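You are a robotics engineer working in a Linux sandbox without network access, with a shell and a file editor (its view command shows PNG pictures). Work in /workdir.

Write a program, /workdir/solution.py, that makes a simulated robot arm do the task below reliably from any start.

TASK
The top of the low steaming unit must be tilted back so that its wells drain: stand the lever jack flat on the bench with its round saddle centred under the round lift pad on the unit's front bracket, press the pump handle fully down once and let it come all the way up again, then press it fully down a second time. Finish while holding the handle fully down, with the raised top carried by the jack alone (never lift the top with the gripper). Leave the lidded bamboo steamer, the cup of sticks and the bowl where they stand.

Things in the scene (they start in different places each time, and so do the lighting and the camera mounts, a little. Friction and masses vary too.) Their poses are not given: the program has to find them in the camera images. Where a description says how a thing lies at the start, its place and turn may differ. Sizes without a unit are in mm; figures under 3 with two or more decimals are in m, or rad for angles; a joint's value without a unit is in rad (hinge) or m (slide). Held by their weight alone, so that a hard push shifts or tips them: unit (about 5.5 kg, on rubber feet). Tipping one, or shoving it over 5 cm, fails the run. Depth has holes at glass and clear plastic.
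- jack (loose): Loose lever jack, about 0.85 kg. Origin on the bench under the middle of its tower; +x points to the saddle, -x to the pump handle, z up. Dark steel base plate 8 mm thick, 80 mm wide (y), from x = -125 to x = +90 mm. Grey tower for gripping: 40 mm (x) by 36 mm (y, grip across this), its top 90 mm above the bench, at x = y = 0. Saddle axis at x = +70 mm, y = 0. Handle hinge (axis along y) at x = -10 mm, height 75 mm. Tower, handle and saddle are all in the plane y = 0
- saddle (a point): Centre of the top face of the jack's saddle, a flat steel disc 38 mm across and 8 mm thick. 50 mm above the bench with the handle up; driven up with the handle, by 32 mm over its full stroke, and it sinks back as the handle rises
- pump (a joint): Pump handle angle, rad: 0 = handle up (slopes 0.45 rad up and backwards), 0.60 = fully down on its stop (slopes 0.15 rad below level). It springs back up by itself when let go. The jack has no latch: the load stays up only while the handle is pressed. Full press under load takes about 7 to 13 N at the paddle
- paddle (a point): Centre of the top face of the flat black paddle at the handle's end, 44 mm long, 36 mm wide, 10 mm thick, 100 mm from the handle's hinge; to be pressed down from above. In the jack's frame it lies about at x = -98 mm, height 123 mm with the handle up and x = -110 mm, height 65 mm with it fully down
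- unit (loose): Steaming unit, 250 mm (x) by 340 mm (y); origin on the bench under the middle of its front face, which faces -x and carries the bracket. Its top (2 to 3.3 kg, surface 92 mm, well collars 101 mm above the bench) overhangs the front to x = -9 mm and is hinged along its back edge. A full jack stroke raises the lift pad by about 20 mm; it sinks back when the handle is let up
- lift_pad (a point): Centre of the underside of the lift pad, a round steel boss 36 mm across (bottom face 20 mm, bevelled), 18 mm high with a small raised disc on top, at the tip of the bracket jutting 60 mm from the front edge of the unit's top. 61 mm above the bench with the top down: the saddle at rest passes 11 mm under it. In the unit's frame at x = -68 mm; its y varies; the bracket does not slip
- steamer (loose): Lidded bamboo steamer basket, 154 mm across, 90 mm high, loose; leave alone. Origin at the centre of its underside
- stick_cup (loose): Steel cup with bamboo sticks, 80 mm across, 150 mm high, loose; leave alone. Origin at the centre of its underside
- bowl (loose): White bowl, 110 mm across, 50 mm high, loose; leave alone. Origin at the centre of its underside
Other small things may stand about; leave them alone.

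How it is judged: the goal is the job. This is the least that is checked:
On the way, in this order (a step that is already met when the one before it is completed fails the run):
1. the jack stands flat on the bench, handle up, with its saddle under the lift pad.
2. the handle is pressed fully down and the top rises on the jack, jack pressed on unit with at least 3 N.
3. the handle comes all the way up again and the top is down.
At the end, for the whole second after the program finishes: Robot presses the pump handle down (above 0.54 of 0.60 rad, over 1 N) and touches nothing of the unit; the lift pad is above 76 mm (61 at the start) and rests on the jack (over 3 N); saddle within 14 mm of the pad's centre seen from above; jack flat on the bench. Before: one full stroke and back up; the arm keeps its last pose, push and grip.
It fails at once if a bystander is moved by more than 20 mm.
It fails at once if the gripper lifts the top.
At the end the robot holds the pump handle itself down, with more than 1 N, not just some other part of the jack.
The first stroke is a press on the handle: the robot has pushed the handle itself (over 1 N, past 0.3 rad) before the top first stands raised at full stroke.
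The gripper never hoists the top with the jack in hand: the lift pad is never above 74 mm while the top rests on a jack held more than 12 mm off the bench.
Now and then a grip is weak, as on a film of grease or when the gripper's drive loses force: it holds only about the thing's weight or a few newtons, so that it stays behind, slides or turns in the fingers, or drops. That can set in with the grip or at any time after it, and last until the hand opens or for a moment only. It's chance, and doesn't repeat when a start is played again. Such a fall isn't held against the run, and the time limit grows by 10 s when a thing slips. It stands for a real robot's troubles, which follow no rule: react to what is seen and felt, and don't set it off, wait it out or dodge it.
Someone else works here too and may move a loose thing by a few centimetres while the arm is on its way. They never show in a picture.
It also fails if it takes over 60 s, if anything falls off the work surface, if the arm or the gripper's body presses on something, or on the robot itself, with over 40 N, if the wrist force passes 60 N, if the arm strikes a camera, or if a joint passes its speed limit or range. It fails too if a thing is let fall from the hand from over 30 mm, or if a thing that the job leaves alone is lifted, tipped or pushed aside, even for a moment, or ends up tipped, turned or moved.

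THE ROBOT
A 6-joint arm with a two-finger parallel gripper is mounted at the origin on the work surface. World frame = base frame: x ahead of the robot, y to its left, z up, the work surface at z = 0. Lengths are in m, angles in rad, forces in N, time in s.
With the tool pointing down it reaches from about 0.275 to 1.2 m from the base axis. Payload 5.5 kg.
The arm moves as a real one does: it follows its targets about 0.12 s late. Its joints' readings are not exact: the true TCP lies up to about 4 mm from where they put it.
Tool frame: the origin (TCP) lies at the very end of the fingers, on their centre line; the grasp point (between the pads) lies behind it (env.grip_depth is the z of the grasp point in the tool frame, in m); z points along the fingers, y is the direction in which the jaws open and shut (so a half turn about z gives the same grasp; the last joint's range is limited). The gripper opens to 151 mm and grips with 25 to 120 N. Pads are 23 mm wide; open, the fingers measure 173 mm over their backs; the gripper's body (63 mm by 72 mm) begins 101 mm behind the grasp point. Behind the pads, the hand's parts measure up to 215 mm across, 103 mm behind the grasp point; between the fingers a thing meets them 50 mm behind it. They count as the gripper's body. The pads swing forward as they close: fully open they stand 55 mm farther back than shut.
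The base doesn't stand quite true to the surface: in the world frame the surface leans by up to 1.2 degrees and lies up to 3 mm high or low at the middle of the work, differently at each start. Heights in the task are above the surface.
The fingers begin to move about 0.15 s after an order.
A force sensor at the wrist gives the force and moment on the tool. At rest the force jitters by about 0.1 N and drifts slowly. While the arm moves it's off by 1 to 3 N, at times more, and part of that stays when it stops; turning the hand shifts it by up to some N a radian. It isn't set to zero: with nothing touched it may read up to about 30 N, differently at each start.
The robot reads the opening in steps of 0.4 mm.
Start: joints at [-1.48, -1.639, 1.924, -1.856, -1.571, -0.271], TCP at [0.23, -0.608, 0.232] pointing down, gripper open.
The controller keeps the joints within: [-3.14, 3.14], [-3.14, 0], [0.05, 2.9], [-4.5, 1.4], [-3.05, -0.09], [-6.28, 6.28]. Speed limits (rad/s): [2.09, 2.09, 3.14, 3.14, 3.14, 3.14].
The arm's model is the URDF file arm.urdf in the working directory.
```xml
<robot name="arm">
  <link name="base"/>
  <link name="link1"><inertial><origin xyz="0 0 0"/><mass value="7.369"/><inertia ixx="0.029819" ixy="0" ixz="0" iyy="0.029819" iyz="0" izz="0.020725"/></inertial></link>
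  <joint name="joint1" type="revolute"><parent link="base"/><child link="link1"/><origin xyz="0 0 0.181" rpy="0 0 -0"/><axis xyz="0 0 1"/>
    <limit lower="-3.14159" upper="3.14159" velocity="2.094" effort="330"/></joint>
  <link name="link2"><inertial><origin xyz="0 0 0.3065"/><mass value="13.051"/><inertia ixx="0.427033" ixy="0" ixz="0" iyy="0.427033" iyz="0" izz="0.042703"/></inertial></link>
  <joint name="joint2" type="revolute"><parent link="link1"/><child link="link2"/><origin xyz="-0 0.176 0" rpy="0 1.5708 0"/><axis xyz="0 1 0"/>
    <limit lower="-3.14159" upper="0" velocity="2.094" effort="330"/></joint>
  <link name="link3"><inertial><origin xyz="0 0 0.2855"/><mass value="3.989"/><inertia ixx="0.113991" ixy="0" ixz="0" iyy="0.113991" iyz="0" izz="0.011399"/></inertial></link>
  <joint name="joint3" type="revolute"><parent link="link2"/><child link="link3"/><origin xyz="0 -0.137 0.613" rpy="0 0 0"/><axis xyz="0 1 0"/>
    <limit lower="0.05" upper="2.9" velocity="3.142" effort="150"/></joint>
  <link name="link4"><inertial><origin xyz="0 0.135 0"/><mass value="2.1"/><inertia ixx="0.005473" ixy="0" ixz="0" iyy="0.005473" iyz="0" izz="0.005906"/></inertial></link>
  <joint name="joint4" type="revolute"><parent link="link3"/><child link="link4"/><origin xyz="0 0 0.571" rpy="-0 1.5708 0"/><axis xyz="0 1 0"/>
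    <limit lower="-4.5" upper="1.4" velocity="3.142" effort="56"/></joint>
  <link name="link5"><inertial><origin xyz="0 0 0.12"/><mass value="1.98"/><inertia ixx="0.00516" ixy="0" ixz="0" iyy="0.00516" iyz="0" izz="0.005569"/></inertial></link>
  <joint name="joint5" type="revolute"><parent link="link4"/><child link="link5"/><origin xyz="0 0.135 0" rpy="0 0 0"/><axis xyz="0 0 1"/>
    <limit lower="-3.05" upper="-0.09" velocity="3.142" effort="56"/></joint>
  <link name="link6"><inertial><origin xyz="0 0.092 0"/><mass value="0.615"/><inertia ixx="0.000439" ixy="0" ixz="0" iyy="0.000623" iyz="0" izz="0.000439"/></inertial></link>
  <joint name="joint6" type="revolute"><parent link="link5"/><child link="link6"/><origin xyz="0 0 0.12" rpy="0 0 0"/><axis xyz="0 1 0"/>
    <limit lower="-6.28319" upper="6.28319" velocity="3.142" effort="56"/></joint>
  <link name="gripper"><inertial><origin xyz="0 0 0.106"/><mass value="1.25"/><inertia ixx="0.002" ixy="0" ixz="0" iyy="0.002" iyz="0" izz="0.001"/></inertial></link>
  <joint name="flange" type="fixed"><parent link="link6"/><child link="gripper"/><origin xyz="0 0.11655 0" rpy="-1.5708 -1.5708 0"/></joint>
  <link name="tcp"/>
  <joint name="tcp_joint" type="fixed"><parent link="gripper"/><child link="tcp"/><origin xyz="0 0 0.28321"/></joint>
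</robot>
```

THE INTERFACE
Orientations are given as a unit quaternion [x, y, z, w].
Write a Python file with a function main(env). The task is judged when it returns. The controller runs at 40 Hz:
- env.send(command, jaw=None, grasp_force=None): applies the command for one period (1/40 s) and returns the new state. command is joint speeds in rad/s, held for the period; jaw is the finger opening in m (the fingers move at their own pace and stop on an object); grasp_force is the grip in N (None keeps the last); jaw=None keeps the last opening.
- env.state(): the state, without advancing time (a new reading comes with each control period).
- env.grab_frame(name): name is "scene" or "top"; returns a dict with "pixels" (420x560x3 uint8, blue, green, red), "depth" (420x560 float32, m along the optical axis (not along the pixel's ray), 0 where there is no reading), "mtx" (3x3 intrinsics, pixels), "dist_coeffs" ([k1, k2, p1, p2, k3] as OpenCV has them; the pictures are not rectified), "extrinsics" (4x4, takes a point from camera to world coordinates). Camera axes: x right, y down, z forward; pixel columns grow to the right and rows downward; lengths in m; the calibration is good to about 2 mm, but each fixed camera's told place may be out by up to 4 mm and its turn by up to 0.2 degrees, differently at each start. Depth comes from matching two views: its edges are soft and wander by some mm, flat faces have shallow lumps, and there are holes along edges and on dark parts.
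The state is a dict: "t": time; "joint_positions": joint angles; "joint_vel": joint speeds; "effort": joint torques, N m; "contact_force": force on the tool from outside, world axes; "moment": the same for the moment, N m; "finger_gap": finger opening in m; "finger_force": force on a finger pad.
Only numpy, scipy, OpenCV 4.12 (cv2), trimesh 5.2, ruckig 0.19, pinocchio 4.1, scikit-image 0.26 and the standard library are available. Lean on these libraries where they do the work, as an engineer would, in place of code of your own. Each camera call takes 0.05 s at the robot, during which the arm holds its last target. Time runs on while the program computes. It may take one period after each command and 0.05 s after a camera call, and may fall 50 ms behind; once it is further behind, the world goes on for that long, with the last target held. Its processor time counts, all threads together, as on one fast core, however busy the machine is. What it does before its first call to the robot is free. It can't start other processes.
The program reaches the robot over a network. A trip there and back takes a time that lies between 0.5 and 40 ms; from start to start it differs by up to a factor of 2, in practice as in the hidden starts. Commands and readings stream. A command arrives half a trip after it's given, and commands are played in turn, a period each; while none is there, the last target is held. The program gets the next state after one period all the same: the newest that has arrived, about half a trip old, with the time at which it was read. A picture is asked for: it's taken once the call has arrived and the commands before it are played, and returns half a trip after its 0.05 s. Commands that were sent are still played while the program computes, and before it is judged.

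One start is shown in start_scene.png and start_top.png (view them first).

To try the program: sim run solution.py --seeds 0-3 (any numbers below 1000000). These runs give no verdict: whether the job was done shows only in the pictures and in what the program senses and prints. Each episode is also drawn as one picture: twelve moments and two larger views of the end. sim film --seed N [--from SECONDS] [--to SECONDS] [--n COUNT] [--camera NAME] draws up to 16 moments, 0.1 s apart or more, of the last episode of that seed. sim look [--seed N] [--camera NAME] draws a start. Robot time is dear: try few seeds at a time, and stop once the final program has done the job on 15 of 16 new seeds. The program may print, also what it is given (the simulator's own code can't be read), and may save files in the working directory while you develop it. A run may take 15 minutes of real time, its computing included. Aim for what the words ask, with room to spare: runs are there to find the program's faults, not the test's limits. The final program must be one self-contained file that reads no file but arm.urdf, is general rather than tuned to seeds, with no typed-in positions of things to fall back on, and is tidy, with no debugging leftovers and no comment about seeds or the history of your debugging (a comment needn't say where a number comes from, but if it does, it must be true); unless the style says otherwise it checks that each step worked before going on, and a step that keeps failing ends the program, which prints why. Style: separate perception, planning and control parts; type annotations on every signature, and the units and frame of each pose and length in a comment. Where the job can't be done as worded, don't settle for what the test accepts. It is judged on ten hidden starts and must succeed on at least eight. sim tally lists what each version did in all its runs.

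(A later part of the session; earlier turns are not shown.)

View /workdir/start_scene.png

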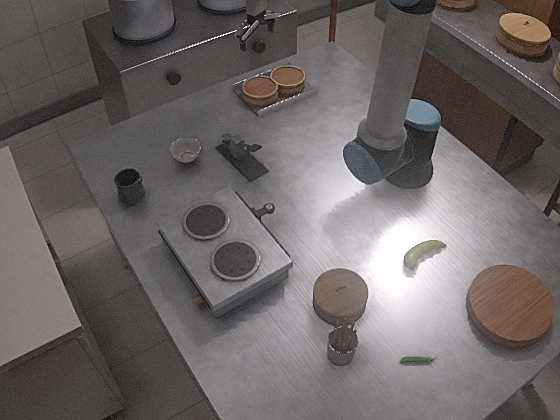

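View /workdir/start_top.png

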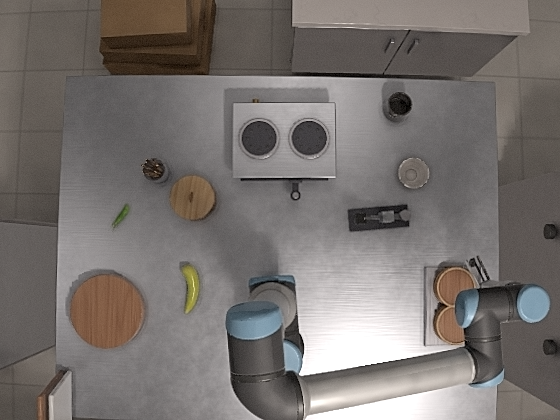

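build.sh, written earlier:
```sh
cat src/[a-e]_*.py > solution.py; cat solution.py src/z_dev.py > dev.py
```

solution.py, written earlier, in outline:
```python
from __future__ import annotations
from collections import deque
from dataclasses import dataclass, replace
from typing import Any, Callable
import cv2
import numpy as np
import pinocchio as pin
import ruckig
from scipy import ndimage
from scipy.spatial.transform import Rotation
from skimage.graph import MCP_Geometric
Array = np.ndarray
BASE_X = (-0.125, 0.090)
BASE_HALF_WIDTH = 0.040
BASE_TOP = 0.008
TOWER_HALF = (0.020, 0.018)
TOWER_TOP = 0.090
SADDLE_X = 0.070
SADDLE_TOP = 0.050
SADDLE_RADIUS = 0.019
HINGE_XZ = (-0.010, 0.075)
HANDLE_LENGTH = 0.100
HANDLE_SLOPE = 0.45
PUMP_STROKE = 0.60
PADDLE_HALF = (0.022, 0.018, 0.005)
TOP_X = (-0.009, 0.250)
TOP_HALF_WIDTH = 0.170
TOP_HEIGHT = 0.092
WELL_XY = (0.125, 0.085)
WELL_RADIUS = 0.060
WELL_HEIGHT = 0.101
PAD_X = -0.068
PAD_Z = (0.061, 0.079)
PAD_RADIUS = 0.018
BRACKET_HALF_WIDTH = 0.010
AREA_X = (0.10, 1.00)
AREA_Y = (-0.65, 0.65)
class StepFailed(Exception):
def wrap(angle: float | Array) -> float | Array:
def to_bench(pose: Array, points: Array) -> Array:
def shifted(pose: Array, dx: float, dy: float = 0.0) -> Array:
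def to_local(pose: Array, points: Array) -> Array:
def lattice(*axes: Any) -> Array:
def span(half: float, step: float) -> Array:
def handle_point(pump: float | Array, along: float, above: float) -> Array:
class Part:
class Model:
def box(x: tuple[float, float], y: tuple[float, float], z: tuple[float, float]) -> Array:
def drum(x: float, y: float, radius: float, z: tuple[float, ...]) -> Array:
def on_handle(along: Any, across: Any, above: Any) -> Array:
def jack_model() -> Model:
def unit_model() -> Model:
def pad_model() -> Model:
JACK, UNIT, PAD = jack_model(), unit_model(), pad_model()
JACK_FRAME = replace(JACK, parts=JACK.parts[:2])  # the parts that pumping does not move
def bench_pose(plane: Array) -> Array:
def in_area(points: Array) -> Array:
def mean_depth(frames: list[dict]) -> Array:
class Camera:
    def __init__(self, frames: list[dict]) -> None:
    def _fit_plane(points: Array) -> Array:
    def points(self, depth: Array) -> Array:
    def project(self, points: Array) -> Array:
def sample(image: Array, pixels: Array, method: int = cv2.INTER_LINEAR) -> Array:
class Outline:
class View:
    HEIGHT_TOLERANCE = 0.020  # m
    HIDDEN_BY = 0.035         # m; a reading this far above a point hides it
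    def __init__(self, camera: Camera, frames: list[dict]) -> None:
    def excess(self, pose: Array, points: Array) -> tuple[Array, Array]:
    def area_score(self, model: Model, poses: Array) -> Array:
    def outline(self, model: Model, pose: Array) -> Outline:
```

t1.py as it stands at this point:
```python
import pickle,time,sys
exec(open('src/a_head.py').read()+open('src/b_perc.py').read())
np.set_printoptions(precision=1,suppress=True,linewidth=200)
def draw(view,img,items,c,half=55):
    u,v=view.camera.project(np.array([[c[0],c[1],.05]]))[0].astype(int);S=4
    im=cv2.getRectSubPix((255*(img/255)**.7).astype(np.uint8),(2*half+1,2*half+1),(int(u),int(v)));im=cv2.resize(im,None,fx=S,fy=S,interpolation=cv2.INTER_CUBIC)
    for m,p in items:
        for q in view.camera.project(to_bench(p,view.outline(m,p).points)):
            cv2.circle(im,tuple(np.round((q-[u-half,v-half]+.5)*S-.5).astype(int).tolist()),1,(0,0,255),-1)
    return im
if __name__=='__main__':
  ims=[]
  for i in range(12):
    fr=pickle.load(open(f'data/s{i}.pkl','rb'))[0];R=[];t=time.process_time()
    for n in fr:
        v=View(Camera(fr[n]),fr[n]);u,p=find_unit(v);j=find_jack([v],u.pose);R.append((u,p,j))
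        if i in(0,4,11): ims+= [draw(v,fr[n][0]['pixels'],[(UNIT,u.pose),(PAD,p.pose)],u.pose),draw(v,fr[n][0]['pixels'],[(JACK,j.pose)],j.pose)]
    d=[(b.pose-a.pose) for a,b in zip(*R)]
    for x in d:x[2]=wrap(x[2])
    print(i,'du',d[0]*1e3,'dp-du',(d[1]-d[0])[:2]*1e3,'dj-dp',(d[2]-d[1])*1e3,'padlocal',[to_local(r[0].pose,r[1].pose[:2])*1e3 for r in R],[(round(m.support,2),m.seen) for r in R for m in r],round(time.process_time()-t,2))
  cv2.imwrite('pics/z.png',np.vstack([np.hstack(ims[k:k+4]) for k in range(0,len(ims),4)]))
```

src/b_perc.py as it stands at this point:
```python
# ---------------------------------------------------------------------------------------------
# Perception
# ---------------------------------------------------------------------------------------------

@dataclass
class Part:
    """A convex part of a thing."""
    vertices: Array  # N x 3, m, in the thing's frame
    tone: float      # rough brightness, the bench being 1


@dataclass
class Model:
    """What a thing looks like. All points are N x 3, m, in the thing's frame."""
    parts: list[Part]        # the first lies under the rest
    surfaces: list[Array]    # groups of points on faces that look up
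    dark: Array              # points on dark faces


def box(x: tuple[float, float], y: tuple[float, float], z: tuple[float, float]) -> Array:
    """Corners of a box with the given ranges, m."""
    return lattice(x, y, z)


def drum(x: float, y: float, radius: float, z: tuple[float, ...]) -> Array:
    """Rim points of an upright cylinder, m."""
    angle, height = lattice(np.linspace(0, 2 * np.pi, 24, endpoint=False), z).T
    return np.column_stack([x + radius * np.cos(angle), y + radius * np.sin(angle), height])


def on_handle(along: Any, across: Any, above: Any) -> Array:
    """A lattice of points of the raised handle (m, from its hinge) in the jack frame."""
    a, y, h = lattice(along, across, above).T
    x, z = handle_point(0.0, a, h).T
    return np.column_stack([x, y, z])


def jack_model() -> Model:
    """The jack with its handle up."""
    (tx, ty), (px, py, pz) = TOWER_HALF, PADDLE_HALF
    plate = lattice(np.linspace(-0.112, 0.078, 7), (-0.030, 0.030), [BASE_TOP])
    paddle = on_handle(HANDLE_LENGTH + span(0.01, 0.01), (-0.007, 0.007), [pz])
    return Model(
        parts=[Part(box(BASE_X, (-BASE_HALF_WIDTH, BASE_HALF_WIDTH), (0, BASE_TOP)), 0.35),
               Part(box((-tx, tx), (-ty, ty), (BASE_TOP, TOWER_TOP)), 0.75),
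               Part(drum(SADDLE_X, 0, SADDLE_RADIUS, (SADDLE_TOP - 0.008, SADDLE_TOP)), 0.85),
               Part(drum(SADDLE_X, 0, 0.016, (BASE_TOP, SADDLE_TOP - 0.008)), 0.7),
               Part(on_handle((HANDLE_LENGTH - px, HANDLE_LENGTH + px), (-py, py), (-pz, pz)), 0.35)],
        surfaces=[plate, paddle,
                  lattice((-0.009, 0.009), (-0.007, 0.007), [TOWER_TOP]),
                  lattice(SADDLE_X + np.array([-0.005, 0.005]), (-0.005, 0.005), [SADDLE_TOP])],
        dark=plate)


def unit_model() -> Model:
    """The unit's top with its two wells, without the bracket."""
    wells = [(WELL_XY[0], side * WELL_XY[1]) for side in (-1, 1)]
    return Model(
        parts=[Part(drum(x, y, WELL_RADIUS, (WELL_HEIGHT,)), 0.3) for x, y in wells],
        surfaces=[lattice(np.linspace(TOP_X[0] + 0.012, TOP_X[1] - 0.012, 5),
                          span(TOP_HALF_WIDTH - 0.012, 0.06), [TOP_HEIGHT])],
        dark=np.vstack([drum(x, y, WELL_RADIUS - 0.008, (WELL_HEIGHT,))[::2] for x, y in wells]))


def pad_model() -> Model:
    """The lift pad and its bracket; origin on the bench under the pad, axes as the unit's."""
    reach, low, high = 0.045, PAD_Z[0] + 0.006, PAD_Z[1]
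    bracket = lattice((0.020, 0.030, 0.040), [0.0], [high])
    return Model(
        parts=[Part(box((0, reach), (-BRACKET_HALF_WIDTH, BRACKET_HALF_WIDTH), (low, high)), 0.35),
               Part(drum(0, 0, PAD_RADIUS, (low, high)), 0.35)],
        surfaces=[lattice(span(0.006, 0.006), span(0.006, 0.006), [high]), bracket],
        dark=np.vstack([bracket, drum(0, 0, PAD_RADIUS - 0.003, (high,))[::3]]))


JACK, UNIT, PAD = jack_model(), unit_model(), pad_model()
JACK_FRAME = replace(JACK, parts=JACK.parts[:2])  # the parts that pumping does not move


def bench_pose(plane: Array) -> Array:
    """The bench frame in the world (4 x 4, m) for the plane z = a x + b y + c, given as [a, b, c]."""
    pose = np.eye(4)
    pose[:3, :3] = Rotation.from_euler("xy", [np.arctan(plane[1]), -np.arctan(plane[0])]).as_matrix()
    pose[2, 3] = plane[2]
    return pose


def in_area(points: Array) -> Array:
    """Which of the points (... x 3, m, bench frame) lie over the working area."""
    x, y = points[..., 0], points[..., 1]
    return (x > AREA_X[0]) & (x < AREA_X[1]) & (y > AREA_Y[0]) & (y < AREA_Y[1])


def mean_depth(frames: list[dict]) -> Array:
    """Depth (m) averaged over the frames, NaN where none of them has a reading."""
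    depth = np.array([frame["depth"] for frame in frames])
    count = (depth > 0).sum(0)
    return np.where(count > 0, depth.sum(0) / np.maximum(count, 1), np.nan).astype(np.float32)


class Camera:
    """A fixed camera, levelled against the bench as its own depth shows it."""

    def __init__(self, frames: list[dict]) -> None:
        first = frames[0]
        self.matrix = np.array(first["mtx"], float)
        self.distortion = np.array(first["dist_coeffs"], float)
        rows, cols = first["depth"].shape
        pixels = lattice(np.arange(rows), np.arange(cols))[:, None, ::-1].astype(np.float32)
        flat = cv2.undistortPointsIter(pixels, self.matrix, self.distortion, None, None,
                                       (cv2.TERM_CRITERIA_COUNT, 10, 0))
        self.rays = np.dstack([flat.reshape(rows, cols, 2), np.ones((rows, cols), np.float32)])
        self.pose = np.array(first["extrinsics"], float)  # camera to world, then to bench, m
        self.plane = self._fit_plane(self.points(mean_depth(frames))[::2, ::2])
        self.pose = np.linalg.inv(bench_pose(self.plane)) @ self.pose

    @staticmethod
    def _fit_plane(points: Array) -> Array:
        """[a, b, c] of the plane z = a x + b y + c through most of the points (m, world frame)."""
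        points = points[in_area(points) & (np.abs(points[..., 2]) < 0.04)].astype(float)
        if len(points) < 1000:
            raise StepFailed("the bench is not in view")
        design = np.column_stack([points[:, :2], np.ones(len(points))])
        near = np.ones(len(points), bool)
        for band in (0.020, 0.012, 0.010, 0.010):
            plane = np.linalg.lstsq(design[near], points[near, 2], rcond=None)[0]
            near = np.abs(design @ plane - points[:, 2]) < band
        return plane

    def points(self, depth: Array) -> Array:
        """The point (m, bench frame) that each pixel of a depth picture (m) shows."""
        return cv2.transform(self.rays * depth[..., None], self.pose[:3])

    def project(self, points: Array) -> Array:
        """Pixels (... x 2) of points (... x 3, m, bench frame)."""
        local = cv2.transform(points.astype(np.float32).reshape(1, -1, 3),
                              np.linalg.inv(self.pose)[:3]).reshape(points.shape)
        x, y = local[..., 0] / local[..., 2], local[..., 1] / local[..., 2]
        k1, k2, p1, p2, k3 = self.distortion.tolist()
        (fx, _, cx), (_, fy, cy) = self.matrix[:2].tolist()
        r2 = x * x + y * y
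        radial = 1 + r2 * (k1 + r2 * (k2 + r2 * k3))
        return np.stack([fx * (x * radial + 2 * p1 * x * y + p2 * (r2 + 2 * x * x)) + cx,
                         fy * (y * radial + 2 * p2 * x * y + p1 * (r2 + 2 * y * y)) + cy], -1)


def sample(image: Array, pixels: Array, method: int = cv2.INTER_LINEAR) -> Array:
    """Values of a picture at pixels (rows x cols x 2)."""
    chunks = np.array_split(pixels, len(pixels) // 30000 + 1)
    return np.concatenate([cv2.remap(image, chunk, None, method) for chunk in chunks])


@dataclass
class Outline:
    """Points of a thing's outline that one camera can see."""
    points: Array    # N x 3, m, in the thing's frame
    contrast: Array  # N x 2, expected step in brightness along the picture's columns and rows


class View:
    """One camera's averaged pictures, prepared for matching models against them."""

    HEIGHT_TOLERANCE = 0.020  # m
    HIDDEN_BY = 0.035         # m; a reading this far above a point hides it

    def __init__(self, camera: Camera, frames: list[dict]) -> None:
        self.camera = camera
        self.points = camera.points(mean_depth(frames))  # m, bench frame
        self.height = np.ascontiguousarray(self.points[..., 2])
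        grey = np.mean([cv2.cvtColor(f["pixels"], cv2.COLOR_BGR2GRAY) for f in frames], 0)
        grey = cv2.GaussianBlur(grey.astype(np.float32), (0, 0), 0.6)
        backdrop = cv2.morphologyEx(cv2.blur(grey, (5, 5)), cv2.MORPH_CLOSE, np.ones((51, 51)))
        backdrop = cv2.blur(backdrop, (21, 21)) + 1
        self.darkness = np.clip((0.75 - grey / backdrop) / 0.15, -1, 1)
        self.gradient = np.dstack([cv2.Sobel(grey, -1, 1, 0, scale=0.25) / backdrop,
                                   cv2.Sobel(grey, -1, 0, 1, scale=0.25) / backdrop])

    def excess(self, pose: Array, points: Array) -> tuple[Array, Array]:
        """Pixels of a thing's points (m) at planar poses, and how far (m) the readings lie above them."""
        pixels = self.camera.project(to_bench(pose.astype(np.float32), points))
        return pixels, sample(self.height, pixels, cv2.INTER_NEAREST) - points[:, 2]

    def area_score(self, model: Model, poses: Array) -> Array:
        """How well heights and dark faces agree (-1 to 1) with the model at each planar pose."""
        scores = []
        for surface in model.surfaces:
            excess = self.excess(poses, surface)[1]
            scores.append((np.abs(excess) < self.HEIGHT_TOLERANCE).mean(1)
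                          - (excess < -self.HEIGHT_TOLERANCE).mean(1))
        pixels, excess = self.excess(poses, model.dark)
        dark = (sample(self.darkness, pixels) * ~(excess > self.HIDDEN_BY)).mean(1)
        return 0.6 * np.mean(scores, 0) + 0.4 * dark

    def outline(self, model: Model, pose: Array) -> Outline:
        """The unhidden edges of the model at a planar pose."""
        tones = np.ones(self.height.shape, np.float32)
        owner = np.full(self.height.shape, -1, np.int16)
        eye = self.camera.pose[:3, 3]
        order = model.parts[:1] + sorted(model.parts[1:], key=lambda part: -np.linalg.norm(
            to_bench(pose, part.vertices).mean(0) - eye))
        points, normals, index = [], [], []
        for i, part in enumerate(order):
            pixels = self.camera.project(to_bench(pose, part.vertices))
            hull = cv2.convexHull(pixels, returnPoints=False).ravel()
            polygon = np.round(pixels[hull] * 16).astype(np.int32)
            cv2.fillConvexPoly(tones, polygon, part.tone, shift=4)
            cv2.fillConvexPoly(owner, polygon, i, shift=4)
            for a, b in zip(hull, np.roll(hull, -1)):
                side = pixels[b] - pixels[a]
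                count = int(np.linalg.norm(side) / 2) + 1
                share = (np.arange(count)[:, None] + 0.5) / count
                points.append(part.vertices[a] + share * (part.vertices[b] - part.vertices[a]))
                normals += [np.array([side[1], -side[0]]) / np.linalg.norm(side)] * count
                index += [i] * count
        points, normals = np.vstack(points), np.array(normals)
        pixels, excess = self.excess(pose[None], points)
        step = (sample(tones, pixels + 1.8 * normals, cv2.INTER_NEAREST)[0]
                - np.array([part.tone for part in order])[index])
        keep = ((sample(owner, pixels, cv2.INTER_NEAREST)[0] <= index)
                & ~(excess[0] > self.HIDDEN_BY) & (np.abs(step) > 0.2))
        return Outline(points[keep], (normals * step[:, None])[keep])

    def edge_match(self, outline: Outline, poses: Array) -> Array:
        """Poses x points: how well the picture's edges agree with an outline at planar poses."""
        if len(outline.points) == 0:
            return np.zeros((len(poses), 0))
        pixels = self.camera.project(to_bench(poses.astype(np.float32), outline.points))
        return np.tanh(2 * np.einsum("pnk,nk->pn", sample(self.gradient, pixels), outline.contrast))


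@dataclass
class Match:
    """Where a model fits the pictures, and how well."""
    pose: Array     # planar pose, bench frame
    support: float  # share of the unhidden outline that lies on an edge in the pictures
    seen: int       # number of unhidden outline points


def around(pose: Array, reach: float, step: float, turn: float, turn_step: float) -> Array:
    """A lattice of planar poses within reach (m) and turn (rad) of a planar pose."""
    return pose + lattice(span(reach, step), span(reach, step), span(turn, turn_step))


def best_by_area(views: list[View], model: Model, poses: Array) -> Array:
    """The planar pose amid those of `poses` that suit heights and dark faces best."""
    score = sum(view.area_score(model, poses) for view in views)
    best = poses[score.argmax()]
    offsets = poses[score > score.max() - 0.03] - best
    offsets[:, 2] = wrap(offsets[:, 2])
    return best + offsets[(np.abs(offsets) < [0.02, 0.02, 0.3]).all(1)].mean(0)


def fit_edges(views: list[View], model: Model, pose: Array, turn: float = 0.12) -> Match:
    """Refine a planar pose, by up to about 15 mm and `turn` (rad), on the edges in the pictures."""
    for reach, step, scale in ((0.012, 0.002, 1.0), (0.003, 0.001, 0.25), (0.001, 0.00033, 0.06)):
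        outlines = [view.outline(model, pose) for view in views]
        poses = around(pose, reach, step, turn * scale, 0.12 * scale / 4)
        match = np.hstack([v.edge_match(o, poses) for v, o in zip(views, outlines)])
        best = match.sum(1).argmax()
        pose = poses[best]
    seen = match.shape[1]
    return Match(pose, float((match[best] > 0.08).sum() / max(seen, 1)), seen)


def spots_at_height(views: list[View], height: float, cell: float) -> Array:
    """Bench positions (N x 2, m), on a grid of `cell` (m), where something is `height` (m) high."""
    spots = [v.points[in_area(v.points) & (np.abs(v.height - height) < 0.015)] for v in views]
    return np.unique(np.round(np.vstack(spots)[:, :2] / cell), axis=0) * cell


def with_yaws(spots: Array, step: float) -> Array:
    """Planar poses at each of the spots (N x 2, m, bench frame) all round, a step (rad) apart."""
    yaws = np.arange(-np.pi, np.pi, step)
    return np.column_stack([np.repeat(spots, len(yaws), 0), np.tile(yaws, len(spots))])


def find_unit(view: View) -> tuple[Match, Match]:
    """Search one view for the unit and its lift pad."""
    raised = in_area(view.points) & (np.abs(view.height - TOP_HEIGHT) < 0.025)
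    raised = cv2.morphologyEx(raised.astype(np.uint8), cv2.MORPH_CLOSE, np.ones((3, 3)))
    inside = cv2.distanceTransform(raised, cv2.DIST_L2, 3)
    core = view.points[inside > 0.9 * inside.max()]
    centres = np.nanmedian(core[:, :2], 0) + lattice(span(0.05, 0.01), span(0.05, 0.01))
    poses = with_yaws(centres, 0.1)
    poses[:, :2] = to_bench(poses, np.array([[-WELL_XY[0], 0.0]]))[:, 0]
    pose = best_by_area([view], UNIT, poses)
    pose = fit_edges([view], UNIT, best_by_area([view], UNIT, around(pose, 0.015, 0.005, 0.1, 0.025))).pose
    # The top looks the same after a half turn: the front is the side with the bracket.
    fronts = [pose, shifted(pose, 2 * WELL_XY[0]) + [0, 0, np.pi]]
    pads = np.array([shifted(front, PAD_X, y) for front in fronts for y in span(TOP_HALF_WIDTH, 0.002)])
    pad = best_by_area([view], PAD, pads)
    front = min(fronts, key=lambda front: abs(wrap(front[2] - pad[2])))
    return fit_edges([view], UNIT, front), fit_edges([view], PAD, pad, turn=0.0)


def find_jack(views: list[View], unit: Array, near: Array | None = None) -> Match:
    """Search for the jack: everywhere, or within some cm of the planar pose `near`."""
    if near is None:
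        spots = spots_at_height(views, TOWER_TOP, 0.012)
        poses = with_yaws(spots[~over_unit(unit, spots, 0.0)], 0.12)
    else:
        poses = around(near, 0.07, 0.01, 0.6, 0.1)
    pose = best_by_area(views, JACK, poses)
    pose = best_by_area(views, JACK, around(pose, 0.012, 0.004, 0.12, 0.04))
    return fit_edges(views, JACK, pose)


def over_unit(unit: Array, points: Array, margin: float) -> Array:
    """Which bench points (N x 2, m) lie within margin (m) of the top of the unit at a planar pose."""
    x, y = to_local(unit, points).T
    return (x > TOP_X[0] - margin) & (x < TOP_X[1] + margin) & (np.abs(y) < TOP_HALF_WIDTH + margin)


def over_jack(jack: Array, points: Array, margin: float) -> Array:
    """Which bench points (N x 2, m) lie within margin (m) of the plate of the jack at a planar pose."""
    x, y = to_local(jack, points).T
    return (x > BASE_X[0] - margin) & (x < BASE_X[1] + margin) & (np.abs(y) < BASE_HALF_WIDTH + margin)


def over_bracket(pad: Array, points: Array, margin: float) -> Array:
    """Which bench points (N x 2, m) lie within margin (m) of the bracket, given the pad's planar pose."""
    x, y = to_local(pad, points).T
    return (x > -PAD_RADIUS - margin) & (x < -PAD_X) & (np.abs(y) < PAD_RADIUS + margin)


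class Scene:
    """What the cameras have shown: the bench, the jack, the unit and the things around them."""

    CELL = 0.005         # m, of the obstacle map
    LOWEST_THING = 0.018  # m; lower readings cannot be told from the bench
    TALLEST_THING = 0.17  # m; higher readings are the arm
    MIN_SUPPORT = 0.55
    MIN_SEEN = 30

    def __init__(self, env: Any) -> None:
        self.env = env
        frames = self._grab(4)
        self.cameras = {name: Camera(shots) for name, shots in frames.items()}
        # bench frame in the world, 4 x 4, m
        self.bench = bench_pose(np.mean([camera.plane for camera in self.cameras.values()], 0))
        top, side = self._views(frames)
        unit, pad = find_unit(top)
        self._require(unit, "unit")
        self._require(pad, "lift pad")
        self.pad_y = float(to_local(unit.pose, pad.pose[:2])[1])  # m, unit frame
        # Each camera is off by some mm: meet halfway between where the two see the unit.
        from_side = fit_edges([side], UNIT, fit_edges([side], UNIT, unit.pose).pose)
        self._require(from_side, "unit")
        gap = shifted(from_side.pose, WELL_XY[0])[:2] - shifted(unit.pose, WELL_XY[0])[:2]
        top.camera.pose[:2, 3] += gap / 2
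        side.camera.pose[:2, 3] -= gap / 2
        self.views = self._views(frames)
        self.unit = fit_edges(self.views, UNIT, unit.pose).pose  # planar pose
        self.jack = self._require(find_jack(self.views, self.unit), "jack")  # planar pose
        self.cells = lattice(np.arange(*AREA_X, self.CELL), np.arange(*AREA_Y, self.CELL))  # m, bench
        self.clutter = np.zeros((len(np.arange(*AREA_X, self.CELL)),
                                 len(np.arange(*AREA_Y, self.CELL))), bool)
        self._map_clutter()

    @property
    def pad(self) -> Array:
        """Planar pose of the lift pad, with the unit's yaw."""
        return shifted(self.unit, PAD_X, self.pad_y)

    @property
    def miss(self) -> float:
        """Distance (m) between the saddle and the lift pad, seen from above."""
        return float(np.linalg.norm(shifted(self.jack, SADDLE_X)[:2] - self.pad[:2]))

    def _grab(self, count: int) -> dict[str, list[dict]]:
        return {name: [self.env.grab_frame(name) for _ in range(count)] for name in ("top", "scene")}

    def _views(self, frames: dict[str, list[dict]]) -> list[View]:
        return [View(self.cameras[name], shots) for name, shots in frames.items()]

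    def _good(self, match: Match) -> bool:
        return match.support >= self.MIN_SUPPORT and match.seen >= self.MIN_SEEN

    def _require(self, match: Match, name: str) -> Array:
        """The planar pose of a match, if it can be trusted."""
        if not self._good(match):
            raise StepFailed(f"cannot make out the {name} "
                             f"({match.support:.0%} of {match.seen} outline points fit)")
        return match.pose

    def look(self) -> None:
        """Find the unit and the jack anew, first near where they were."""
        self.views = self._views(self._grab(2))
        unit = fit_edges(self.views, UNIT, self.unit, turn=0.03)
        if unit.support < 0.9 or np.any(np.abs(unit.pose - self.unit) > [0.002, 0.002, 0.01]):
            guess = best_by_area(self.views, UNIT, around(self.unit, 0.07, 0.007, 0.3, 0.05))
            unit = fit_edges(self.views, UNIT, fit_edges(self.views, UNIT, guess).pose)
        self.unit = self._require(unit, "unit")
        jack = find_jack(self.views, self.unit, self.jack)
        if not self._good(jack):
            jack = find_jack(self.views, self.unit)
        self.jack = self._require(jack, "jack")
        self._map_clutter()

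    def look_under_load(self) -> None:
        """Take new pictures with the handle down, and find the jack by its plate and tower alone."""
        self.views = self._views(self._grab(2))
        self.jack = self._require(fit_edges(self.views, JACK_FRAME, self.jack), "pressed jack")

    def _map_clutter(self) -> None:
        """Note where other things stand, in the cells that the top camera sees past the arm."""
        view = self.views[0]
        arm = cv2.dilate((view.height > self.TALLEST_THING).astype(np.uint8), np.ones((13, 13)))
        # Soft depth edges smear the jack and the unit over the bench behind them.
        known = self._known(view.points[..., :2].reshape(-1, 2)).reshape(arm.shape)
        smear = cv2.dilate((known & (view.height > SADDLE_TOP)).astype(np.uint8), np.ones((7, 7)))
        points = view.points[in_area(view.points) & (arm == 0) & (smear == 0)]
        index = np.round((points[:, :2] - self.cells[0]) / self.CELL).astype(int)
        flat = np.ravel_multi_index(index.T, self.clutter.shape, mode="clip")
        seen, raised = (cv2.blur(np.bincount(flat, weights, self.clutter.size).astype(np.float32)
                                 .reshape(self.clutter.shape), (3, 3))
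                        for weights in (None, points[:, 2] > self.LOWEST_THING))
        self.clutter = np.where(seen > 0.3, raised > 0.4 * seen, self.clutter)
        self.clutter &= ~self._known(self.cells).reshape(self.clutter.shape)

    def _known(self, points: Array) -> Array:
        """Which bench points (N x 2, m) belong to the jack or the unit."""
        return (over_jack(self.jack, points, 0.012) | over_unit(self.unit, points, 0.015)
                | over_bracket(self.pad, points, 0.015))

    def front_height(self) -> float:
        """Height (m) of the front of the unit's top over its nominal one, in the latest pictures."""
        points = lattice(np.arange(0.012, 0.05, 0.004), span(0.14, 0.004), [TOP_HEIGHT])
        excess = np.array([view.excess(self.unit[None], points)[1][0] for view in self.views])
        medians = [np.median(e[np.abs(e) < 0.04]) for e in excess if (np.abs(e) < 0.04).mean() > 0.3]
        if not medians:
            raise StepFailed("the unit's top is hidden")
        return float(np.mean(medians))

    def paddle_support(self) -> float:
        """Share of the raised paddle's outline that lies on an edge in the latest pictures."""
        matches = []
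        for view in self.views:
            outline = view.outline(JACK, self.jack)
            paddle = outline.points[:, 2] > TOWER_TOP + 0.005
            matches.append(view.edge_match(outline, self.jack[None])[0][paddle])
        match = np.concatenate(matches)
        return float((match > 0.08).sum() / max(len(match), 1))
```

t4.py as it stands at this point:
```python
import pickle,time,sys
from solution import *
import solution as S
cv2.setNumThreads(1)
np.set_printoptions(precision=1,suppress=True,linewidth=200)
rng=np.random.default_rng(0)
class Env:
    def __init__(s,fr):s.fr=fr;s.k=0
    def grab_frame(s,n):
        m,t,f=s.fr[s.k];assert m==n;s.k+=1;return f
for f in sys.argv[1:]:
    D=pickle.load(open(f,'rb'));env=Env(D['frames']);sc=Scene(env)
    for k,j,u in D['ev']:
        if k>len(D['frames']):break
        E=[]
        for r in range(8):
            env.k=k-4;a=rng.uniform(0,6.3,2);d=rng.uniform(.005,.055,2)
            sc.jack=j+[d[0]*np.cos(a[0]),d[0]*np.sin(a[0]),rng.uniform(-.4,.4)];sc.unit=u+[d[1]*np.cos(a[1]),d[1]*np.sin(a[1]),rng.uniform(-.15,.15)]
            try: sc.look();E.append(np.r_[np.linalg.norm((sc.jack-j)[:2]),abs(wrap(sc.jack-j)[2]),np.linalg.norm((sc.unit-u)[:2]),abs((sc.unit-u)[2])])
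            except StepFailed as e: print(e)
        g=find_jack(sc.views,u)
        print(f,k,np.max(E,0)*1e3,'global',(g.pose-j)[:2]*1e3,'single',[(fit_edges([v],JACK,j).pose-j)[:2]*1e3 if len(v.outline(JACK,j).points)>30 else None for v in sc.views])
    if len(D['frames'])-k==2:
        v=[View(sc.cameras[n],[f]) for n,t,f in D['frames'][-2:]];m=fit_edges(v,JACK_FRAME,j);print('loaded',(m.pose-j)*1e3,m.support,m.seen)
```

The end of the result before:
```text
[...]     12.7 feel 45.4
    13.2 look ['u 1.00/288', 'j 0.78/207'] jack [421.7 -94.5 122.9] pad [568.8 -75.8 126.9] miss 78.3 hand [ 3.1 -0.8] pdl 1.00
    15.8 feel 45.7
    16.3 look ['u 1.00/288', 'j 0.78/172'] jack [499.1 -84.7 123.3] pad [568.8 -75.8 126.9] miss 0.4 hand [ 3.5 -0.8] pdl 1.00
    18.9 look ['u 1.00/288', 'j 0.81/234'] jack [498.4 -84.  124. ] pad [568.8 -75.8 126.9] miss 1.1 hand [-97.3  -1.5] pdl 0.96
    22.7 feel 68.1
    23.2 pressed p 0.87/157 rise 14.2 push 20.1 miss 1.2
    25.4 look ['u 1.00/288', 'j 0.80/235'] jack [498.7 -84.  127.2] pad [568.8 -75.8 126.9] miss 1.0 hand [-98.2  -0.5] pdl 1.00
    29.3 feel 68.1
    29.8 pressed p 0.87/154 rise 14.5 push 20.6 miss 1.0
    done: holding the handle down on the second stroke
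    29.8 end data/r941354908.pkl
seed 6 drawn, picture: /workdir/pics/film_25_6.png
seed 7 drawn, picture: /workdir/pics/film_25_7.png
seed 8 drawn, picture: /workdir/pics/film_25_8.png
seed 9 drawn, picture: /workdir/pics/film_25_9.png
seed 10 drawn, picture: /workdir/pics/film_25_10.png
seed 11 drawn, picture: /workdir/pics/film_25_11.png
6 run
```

```bash
cd /workdir; cat > t5.py <<'E'
import pickle,sys
from solution import *
exec('def draw'+open('t1.py').read().split('def draw')[1].split("if __name__")[0].replace('half=55','half=48'))
class Env:
    def __init__(s,fr):s.fr=fr;s.k=0
    def grab_frame(s,n):
        m,t,f=s.fr[s.k];assert m==n;s.k+=1;return f
rows=[]
for a in sys.argv[1:]:
    f,i=a.split(':');D=pickle.load(open(f,'rb'));env=Env(D['frames']);sc=Scene(env)
    k,j,u=D['ev'][int(i)];env.k=k-4;sc.jack=j;sc.look();print(j,sc.jack)
    r=[]
    for v,kk in zip(sc.views,(k-3,k-1)):
        r.append(draw(v,D['frames'][kk][2]['pixels'],[],j));r.append(draw(v,D['frames'][kk][2]['pixels'],[(JACK,sc.jack)],j))
    rows.append(np.hstack(r))
cv2.imwrite('pics/z.png',np.vstack(rows))
E
python3 t5.py data/r594981754.pkl:5 data/r490976676.pkl:5 data/r735889791.pkl:4 data/r735889791.pkl:5
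```

View /workdir/pics/z.png

```text
[0.53563892 0.00288912 0.08236449] [0.53579277 0.00442758 0.11287218]
[ 0.51031911  0.015328   -0.13139265] [ 0.51041002  0.01557042 -0.13275629]
[0.53588727 0.10096103 0.02783555] [0.53588727 0.10096103 0.02686888]
[0.53555394 0.10129436 0.02823555] [0.5354587  0.10153246 0.02932127]
```

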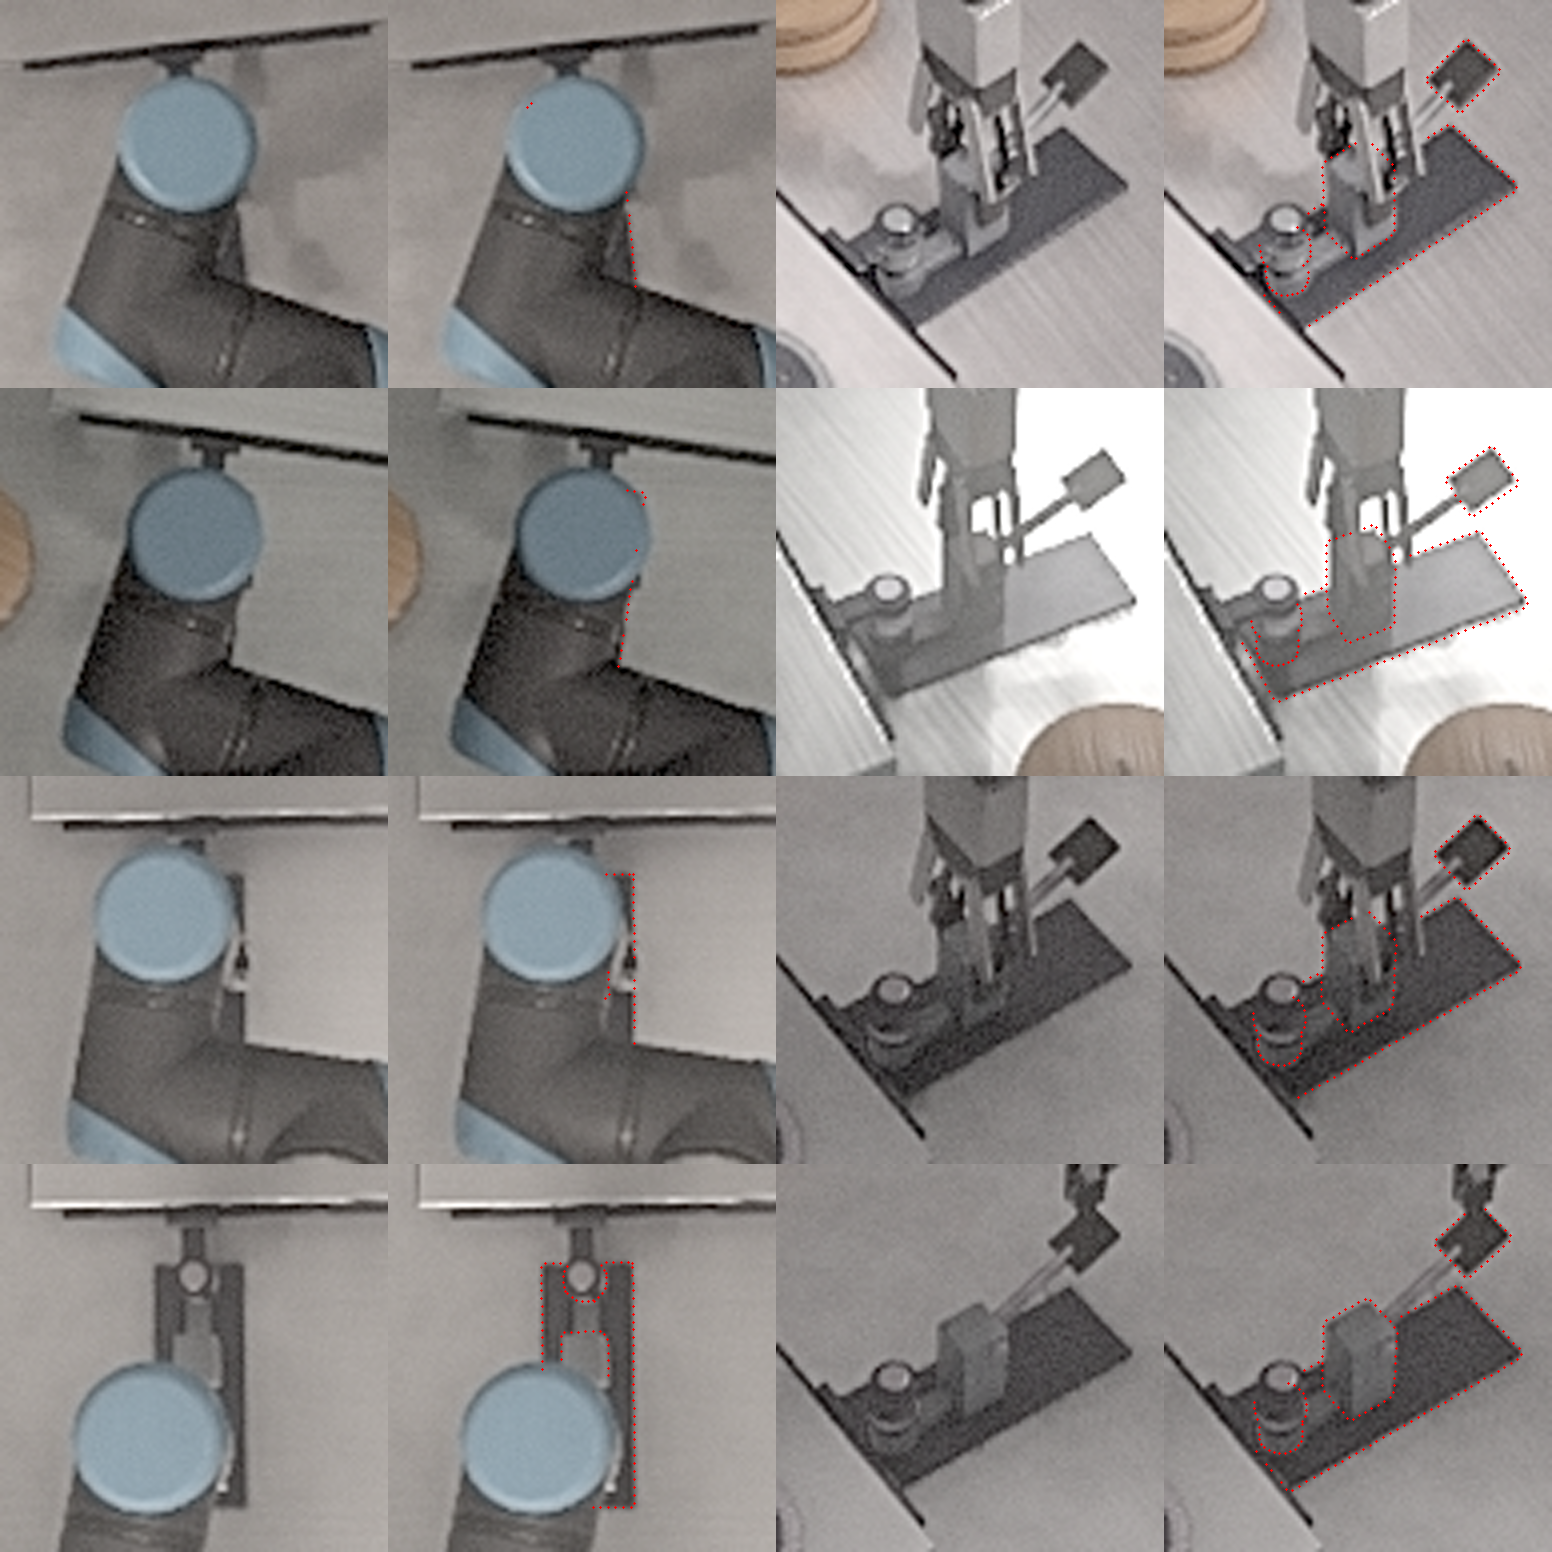

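```bash
cd /workdir; python3 - <<'E'
p='src/b_perc.py';s=open(p).read()
s=s.replace('''    HIDDEN_BY = 0.035         # m; a reading this far above a point hides it
''','''    HIDDEN_BY = 0.035         # m; a reading this far above a point hides it
    TALLEST_THING = 0.17      # m; higher readings are the arm
''')
s=s.replace('''        self.height = np.ascontiguousarray(self.points[..., 2])
''','''        self.height = np.ascontiguousarray(self.points[..., 2])
        # Pixels of the arm, with the band of holes and soft depth along its edges.
        self.arm = cv2.dilate((self.height > self.TALLEST_THING).astype(np.uint8), np.ones((11, 11)))
''')
s=s.replace('''                & ~(excess[0] > self.HIDDEN_BY) & (np.abs(step) > 0.2))''','''                & (sample(self.arm, pixels, cv2.INTER_NEAREST)[0] == 0)
                & ~(excess[0] > self.HIDDEN_BY) & (np.abs(step) > 0.2))''')
s=s.replace('''    TALLEST_THING = 0.17  # m; higher readings are the arm
''','').replace("    CELL = 0.005         #","    CELL = 0.005          #")
s=s.replace('''        arm = cv2.dilate((view.height > self.TALLEST_THING).astype(np.uint8), np.ones((13, 13)))
''','').replace("reshape(arm.shape)","reshape(view.height.shape)").replace("(arm == 0) & (smear","(view.arm == 0) & (smear")
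s=s.replace('''    seen = match.shape[1]
    return Match(pose, float((match[best] > 0.08).sum() / max(seen, 1)), seen)''','''    weights = (np.vstack([outline.contrast for outline in outlines]) ** 2).sum(1)
    support = weights[match[best] > ON_EDGE].sum() / max(weights.sum(), 1e-9)
    return Match(pose, float(support), len(weights))''')
s=s.replace("(match > 0.08)","(match > ON_EDGE)")
s=s.replace('''@dataclass
class Part:''','''ON_EDGE = 0.08  # an outline point that matches better than this lies on an edge in the picture


@dataclass
class Part:''')
s=s.replace("# share of the unhidden outline that lies on an edge in the pictures","# share of the unhidden outline, weighted by contrast, that lies on an edge")
s=s.replace('''    return fit_edges(views, JACK, pose)
''','''    return fit_edges(views, JACK, fit_edges(views, JACK, pose).pose, turn=0.06)
''')
open(p,'w').write(s)
p='t4.py';s=open(p).read()
s=s.replace("print(f,k,np.max(E,0)*1e3,'global',(g.pose-j)[:2]*1e3,","print(f,k,np.max(E,0)*1e3,'global',(g.pose-j)*1e3,round(g.support,2),g.seen,'pdl %.2f'%sc.paddle_support(),'wrong %.2f'%max(fit_edges(sc.views,JACK,j+o).support for o in ([0,.04,0],[0,0,3.14],[0,-.04,.5])))#").replace("range(8)","range(4)")
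open(p,'w').write(s)
E
sh build.sh; rm /tmp/r*.txt; ls data/r*.pkl | xargs -P4 -I{} sh -c 'OMP_NUM_THREADS=1 python3 t4.py {} > /tmp/$(basename {}).txt 2>&1'; cat /tmp/r*.txt
```

```text
data/r129483678.pkl 12 [0.3 4.  0.2 0.6] global [-0.   0.3 -3.2] 0.96 206 pdl 0.97 wrong 0.52
data/r129483678.pkl 16 [0.4 2.8 0.2 0.8] global [-0.1 -0.1  1.8] 0.97 197 pdl 0.97 wrong 0.50
data/r129483678.pkl 24 [0.3 2.3 0.2 0.7] global [-0.1 -0.  -0. ] 0.96 186 pdl 1.00 wrong 0.40
data/r129483678.pkl 28 [0.2 3.6 0.2 0.8] global [-0.1  0.1  3. ] 0.94 171 pdl 1.00 wrong 0.53
data/r129483678.pkl 32 [0.4 4.3 0.2 0.9] global [-0.4  0.1  4.5] 0.93 247 pdl 1.00 wrong 0.61
data/r129483678.pkl 38 [0.4 2.5 0.2 0.7] global [0.2 0.3 2. ] 0.93 240 pdl 1.00 wrong 0.58
loaded [0.7 0.  9.3] 0.9128368350165226 179
data/r412992719.pkl 12 [0.3 4.5 0.4 1.9] global [ 0.1 -0.1  3. ] 0.98 165 pdl 0.94 wrong 0.64
data/r412992719.pkl 16 [0.3 3.7 0.4 1.6] global [ 0.1  0.3 -2.8] 0.98 148 pdl 1.00 wrong 0.63
data/r412992719.pkl 20 [0.3 3.5 0.4 1.9] global [0.2 0.2 4.5] 0.94 165 pdl 1.00 wrong 0.41
data/r412992719.pkl 24 [0.2 4.2 0.4 2. ] global [-0.1 -0.3 -2.4] 0.93 166 pdl 1.00 wrong 0.49
data/r412992719.pkl 28 [0.4 6.7 0.3 1.1] global [ 0.1 -0.2  6.1] 0.92 221 pdl 1.00 wrong 0.56
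data/r412992719.pkl 34 [0.6 6.4 0.4 2.9] global [-0.1 -0.3  4. ] 0.91 228 pdl 1.00 wrong 0.58
loaded [ 0.3 -0.3  9.3] 0.9530214058835802 167
data/r47330468.pkl 12 [0.8 3.4 0.2 1.2] global [ 0.7 -0.2 -1.3] 0.95 169 pdl 1.00 wrong 0.51
data/r47330468.pkl 20 [0.4 1.8 0.4 1. ] global [    0.3    -0.2 -6285.1] 0.94 212 pdl 1.00 wrong 0.56
data/r47330468.pkl 24 [0.5 5.1 0.3 1.6] global [    0.2     0.  -6278.5] 0.93 204 pdl 1.00 wrong 0.56
data/r47330468.pkl 28 [0.4 2.6 0.2 1.5] global [   -0.2     0.4 -6279.9] 0.93 269 pdl 0.95 wrong 0.62
data/r47330468.pkl 34 [0.4 2.8 0.3 0.8] global [   -0.2     0.  -6281.7] 0.93 271 pdl 1.00 wrong 0.64
loaded [-0.3  0.3  5.7] 0.9464784240275641 195
data/r48738877.pkl 12 [0.4 1.4 0.2 1. ] global [-0.1 -0.4  0.6] 0.96 171 pdl 0.89 wrong 0.62
data/r48738877.pkl 16 [0.6 5.  0.2 0.9] global [ 0.6 -0.1 -4.7] 0.92 152 pdl 0.77 wrong 0.58
data/r48738877.pkl 20 [0.3 2.4 0.3 0.8] global [-0.1  0.2 -3.9] 0.93 181 pdl 1.00 wrong 0.39
data/r48738877.pkl 24 [0.3 1.8 0.3 2.1] global [ 0.1  0.  -1.5] 0.93 169 pdl 1.00 wrong 0.49
data/r48738877.pkl 28 [0.4 4.2 0.3 1.5] global [-0.3 -0.3  1.2] 0.94 251 pdl 1.00 wrong 0.61
data/r48738877.pkl 34 [0.3 2.  0.4 1.8] global [-0.1  0.2  1.3] 0.95 253 pdl 1.00 wrong 0.62
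loaded [ 0.   0.3 -3.6] 0.9654333012077602 178
data/r490976676.pkl 12 [0.3 3.  0.3 2.4] global [-0.   0.3 -1.8] 0.91 171 pdl 1.00 wrong 0.41
data/r490976676.pkl 16 [0.3 2.8 0.3 1.7] global [-0.  -0.3 -3.6] 0.9 154 pdl 1.00 wrong 0.32
data/r490976676.pkl 20 [0.2 2.6 0.5 2.4] global [-0.  -0.   0.3] 0.9 151 pdl 1.00 wrong 0.35
data/r490976676.pkl 24 [0.3 2.7 0.3 0.7] global [-0.  -0.2 -2.3] 0.89 152 pdl 1.00 wrong 0.37
data/r490976676.pkl 28 [0.3 4.1 0.4 2.8] global [ 0.1 -0.3 -2.6] 0.86 167 pdl 1.00 wrong 0.38
data/r490976676.pkl 32 [0.5 5.  0.4 1.8] global [0.3 0.3 3.4] 0.8 163 pdl 1.00 wrong 0.43
data/r490976676.pkl 36 [0.4 3.8 0.4 2.1] global [0.  0.  0.9] 0.84 223 pdl 1.00 wrong 0.56
data/r594981754.pkl 12 [0.4 0.9 0.3 0.2] global [-0.4 -0.5  1.4] 0.99 161 pdl 0.97 wrong 0.60
data/r594981754.pkl 16 [0.3 3.5 0.3 1.3] global [ 0.1 -0.1  0.9] 0.98 173 pdl 0.97 wrong 0.62
data/r594981754.pkl 20 [0.2 2.  0.2 2.4] global [-0.1 -0.1  3.7] 0.99 163 pdl 0.97 wrong 0.63
data/r594981754.pkl 24 [0.2 2.5 0.3 1.3] global [-0.1 -0.1  2.4] 0.96 149 pdl 0.96 wrong 0.55
data/r594981754.pkl 28 [0.4 2.  0.4 1.9] global [-0.2 -0.2  0.6] 0.96 173 pdl 1.00 wrong 0.44
data/r594981754.pkl 32 [ 1.9 36.8  0.3  1.6] global [ 0.   1.8 35.3] 0.88 151 pdl 1.00 wrong 0.47
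data/r594981754.pkl 36 [0.2 2.3 0.3 1.5] global [-0.2  0.1  0.7] 0.92 154 pdl 1.00 wrong 0.53
data/r636013499.pkl 12 [0.4 4.2 0.3 1.2] global [-0.3 -0.3  2.6] 0.97 173 pdl 0.00 wrong 0.46
data/r636013499.pkl 16 [0.4 2.7 0.3 1.8] global [-0.  0.  1.] 0.97 172 pdl 1.00 wrong 0.48
data/r636013499.pkl 20 [0.4 2.3 0.2 1.3] global [-0.  -0.   1.5] 0.97 179 pdl 1.00 wrong 0.45
data/r636013499.pkl 24 [0.4 1.9 0.2 0.4] global [0.1 0.2 0.7] 0.96 192 pdl 1.00 wrong 0.39
data/r636013499.pkl 28 [0.6 4.6 0.4 2.1] global [ 0.3  0.3 -0. ] 0.92 175 pdl 1.00 wrong 0.53
data/r636013499.pkl 32 [0.1 1.7 0.2 1.7] global [ 0.  -0.1 -0.8] 0.9 242 pdl 1.00 wrong 0.62
data/r735889791.pkl 12 [0.2 2.1 0.2 1.9] global [0.1 0.1 2.4] 0.91 226 pdl 0.94 wrong 0.43
data/r735889791.pkl 16 [0.2 2.4 0.3 1.7] global [-0.6 -0.9 83.9] 0.67 217 pdl 0.94 wrong 0.42
data/r735889791.pkl 20 [0.4 1.7 0.2 0.8] global [ 0.2  0.1 -0.6] 0.91 230 pdl 0.94 wrong 0.43
data/r735889791.pkl 24 [0.4 1.1 0.3 2. ] global [0.2 0.1 0.4] 0.91 183 pdl 0.96 wrong 0.41
data/r735889791.pkl 28 [0.5 4.9 0.4 2.4] global [-0.2  0.4  2.4] 0.85 164 pdl 0.97 wrong 0.51
data/r735889791.pkl 32 [0.2 2.3 0.2 1.3] global [0.1 0.2 2. ] 0.86 223 pdl 1.00 wrong 0.62
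data/r770716877.pkl 12 [0.3 2.7 0.3 1.9] global [ 0.3  0.3 -2.9] 1.0 206 pdl 1.00 wrong 0.67
data/r770716877.pkl 16 [0.6 1.4 0.4 3. ] global [ 0.3  0.7 -2.8] 0.96 190 pdl 1.00 wrong 0.69
data/r770716877.pkl 20 [0.3 4.4 0.2 1.1] global [-0.1  0.2 -3.9] 0.91 170 pdl 1.00 wrong 0.55
data/r770716877.pkl 24 [0.5 3.1 0.3 1.4] global [-0.3  0.3 -3.2] 0.89 182 pdl 1.00 wrong 0.41
data/r770716877.pkl 28 [0.7 4.7 0.3 1.8] global [0.2 0.6 2.5] 0.9 155 pdl 1.00 wrong 0.49
data/r770716877.pkl 32 [0.5 3.9 0.2 1.7] global [-0.4 -0.4 -3.6] 0.89 224 pdl 1.00 wrong 0.60
data/r941354908.pkl 12 [0.4 1.2 0.2 0.8] global [-0.  -0.3 -0.2] 0.9 111 pdl 0.58 wrong 0.45
data/r941354908.pkl 16 [0.3 5.1 0.3 1. ] global [-0.3  0.  -3.8] 0.92 110 pdl 0.58 wrong 0.54
data/r941354908.pkl 20 [0.8 3.  0.2 0.9] global [-0.   0.7 -1.7] 0.94 97 pdl 0.63 wrong 0.53
data/r941354908.pkl 24 [0.2 2.9 0.2 0.8] global [-0.  -0.2  0.6] 0.89 179 pdl 1.00 wrong 0.43
data/r941354908.pkl 28 [0.5 2.4 0.2 2.5] global [-0.2 -0.1  1.1] 0.89 151 pdl 1.00 wrong 0.45
data/r941354908.pkl 32 [0.1 4.9 0.3 1.1] global [-0.1  0.   3.3] 0.89 223 pdl 1.00 wrong 0.61
```

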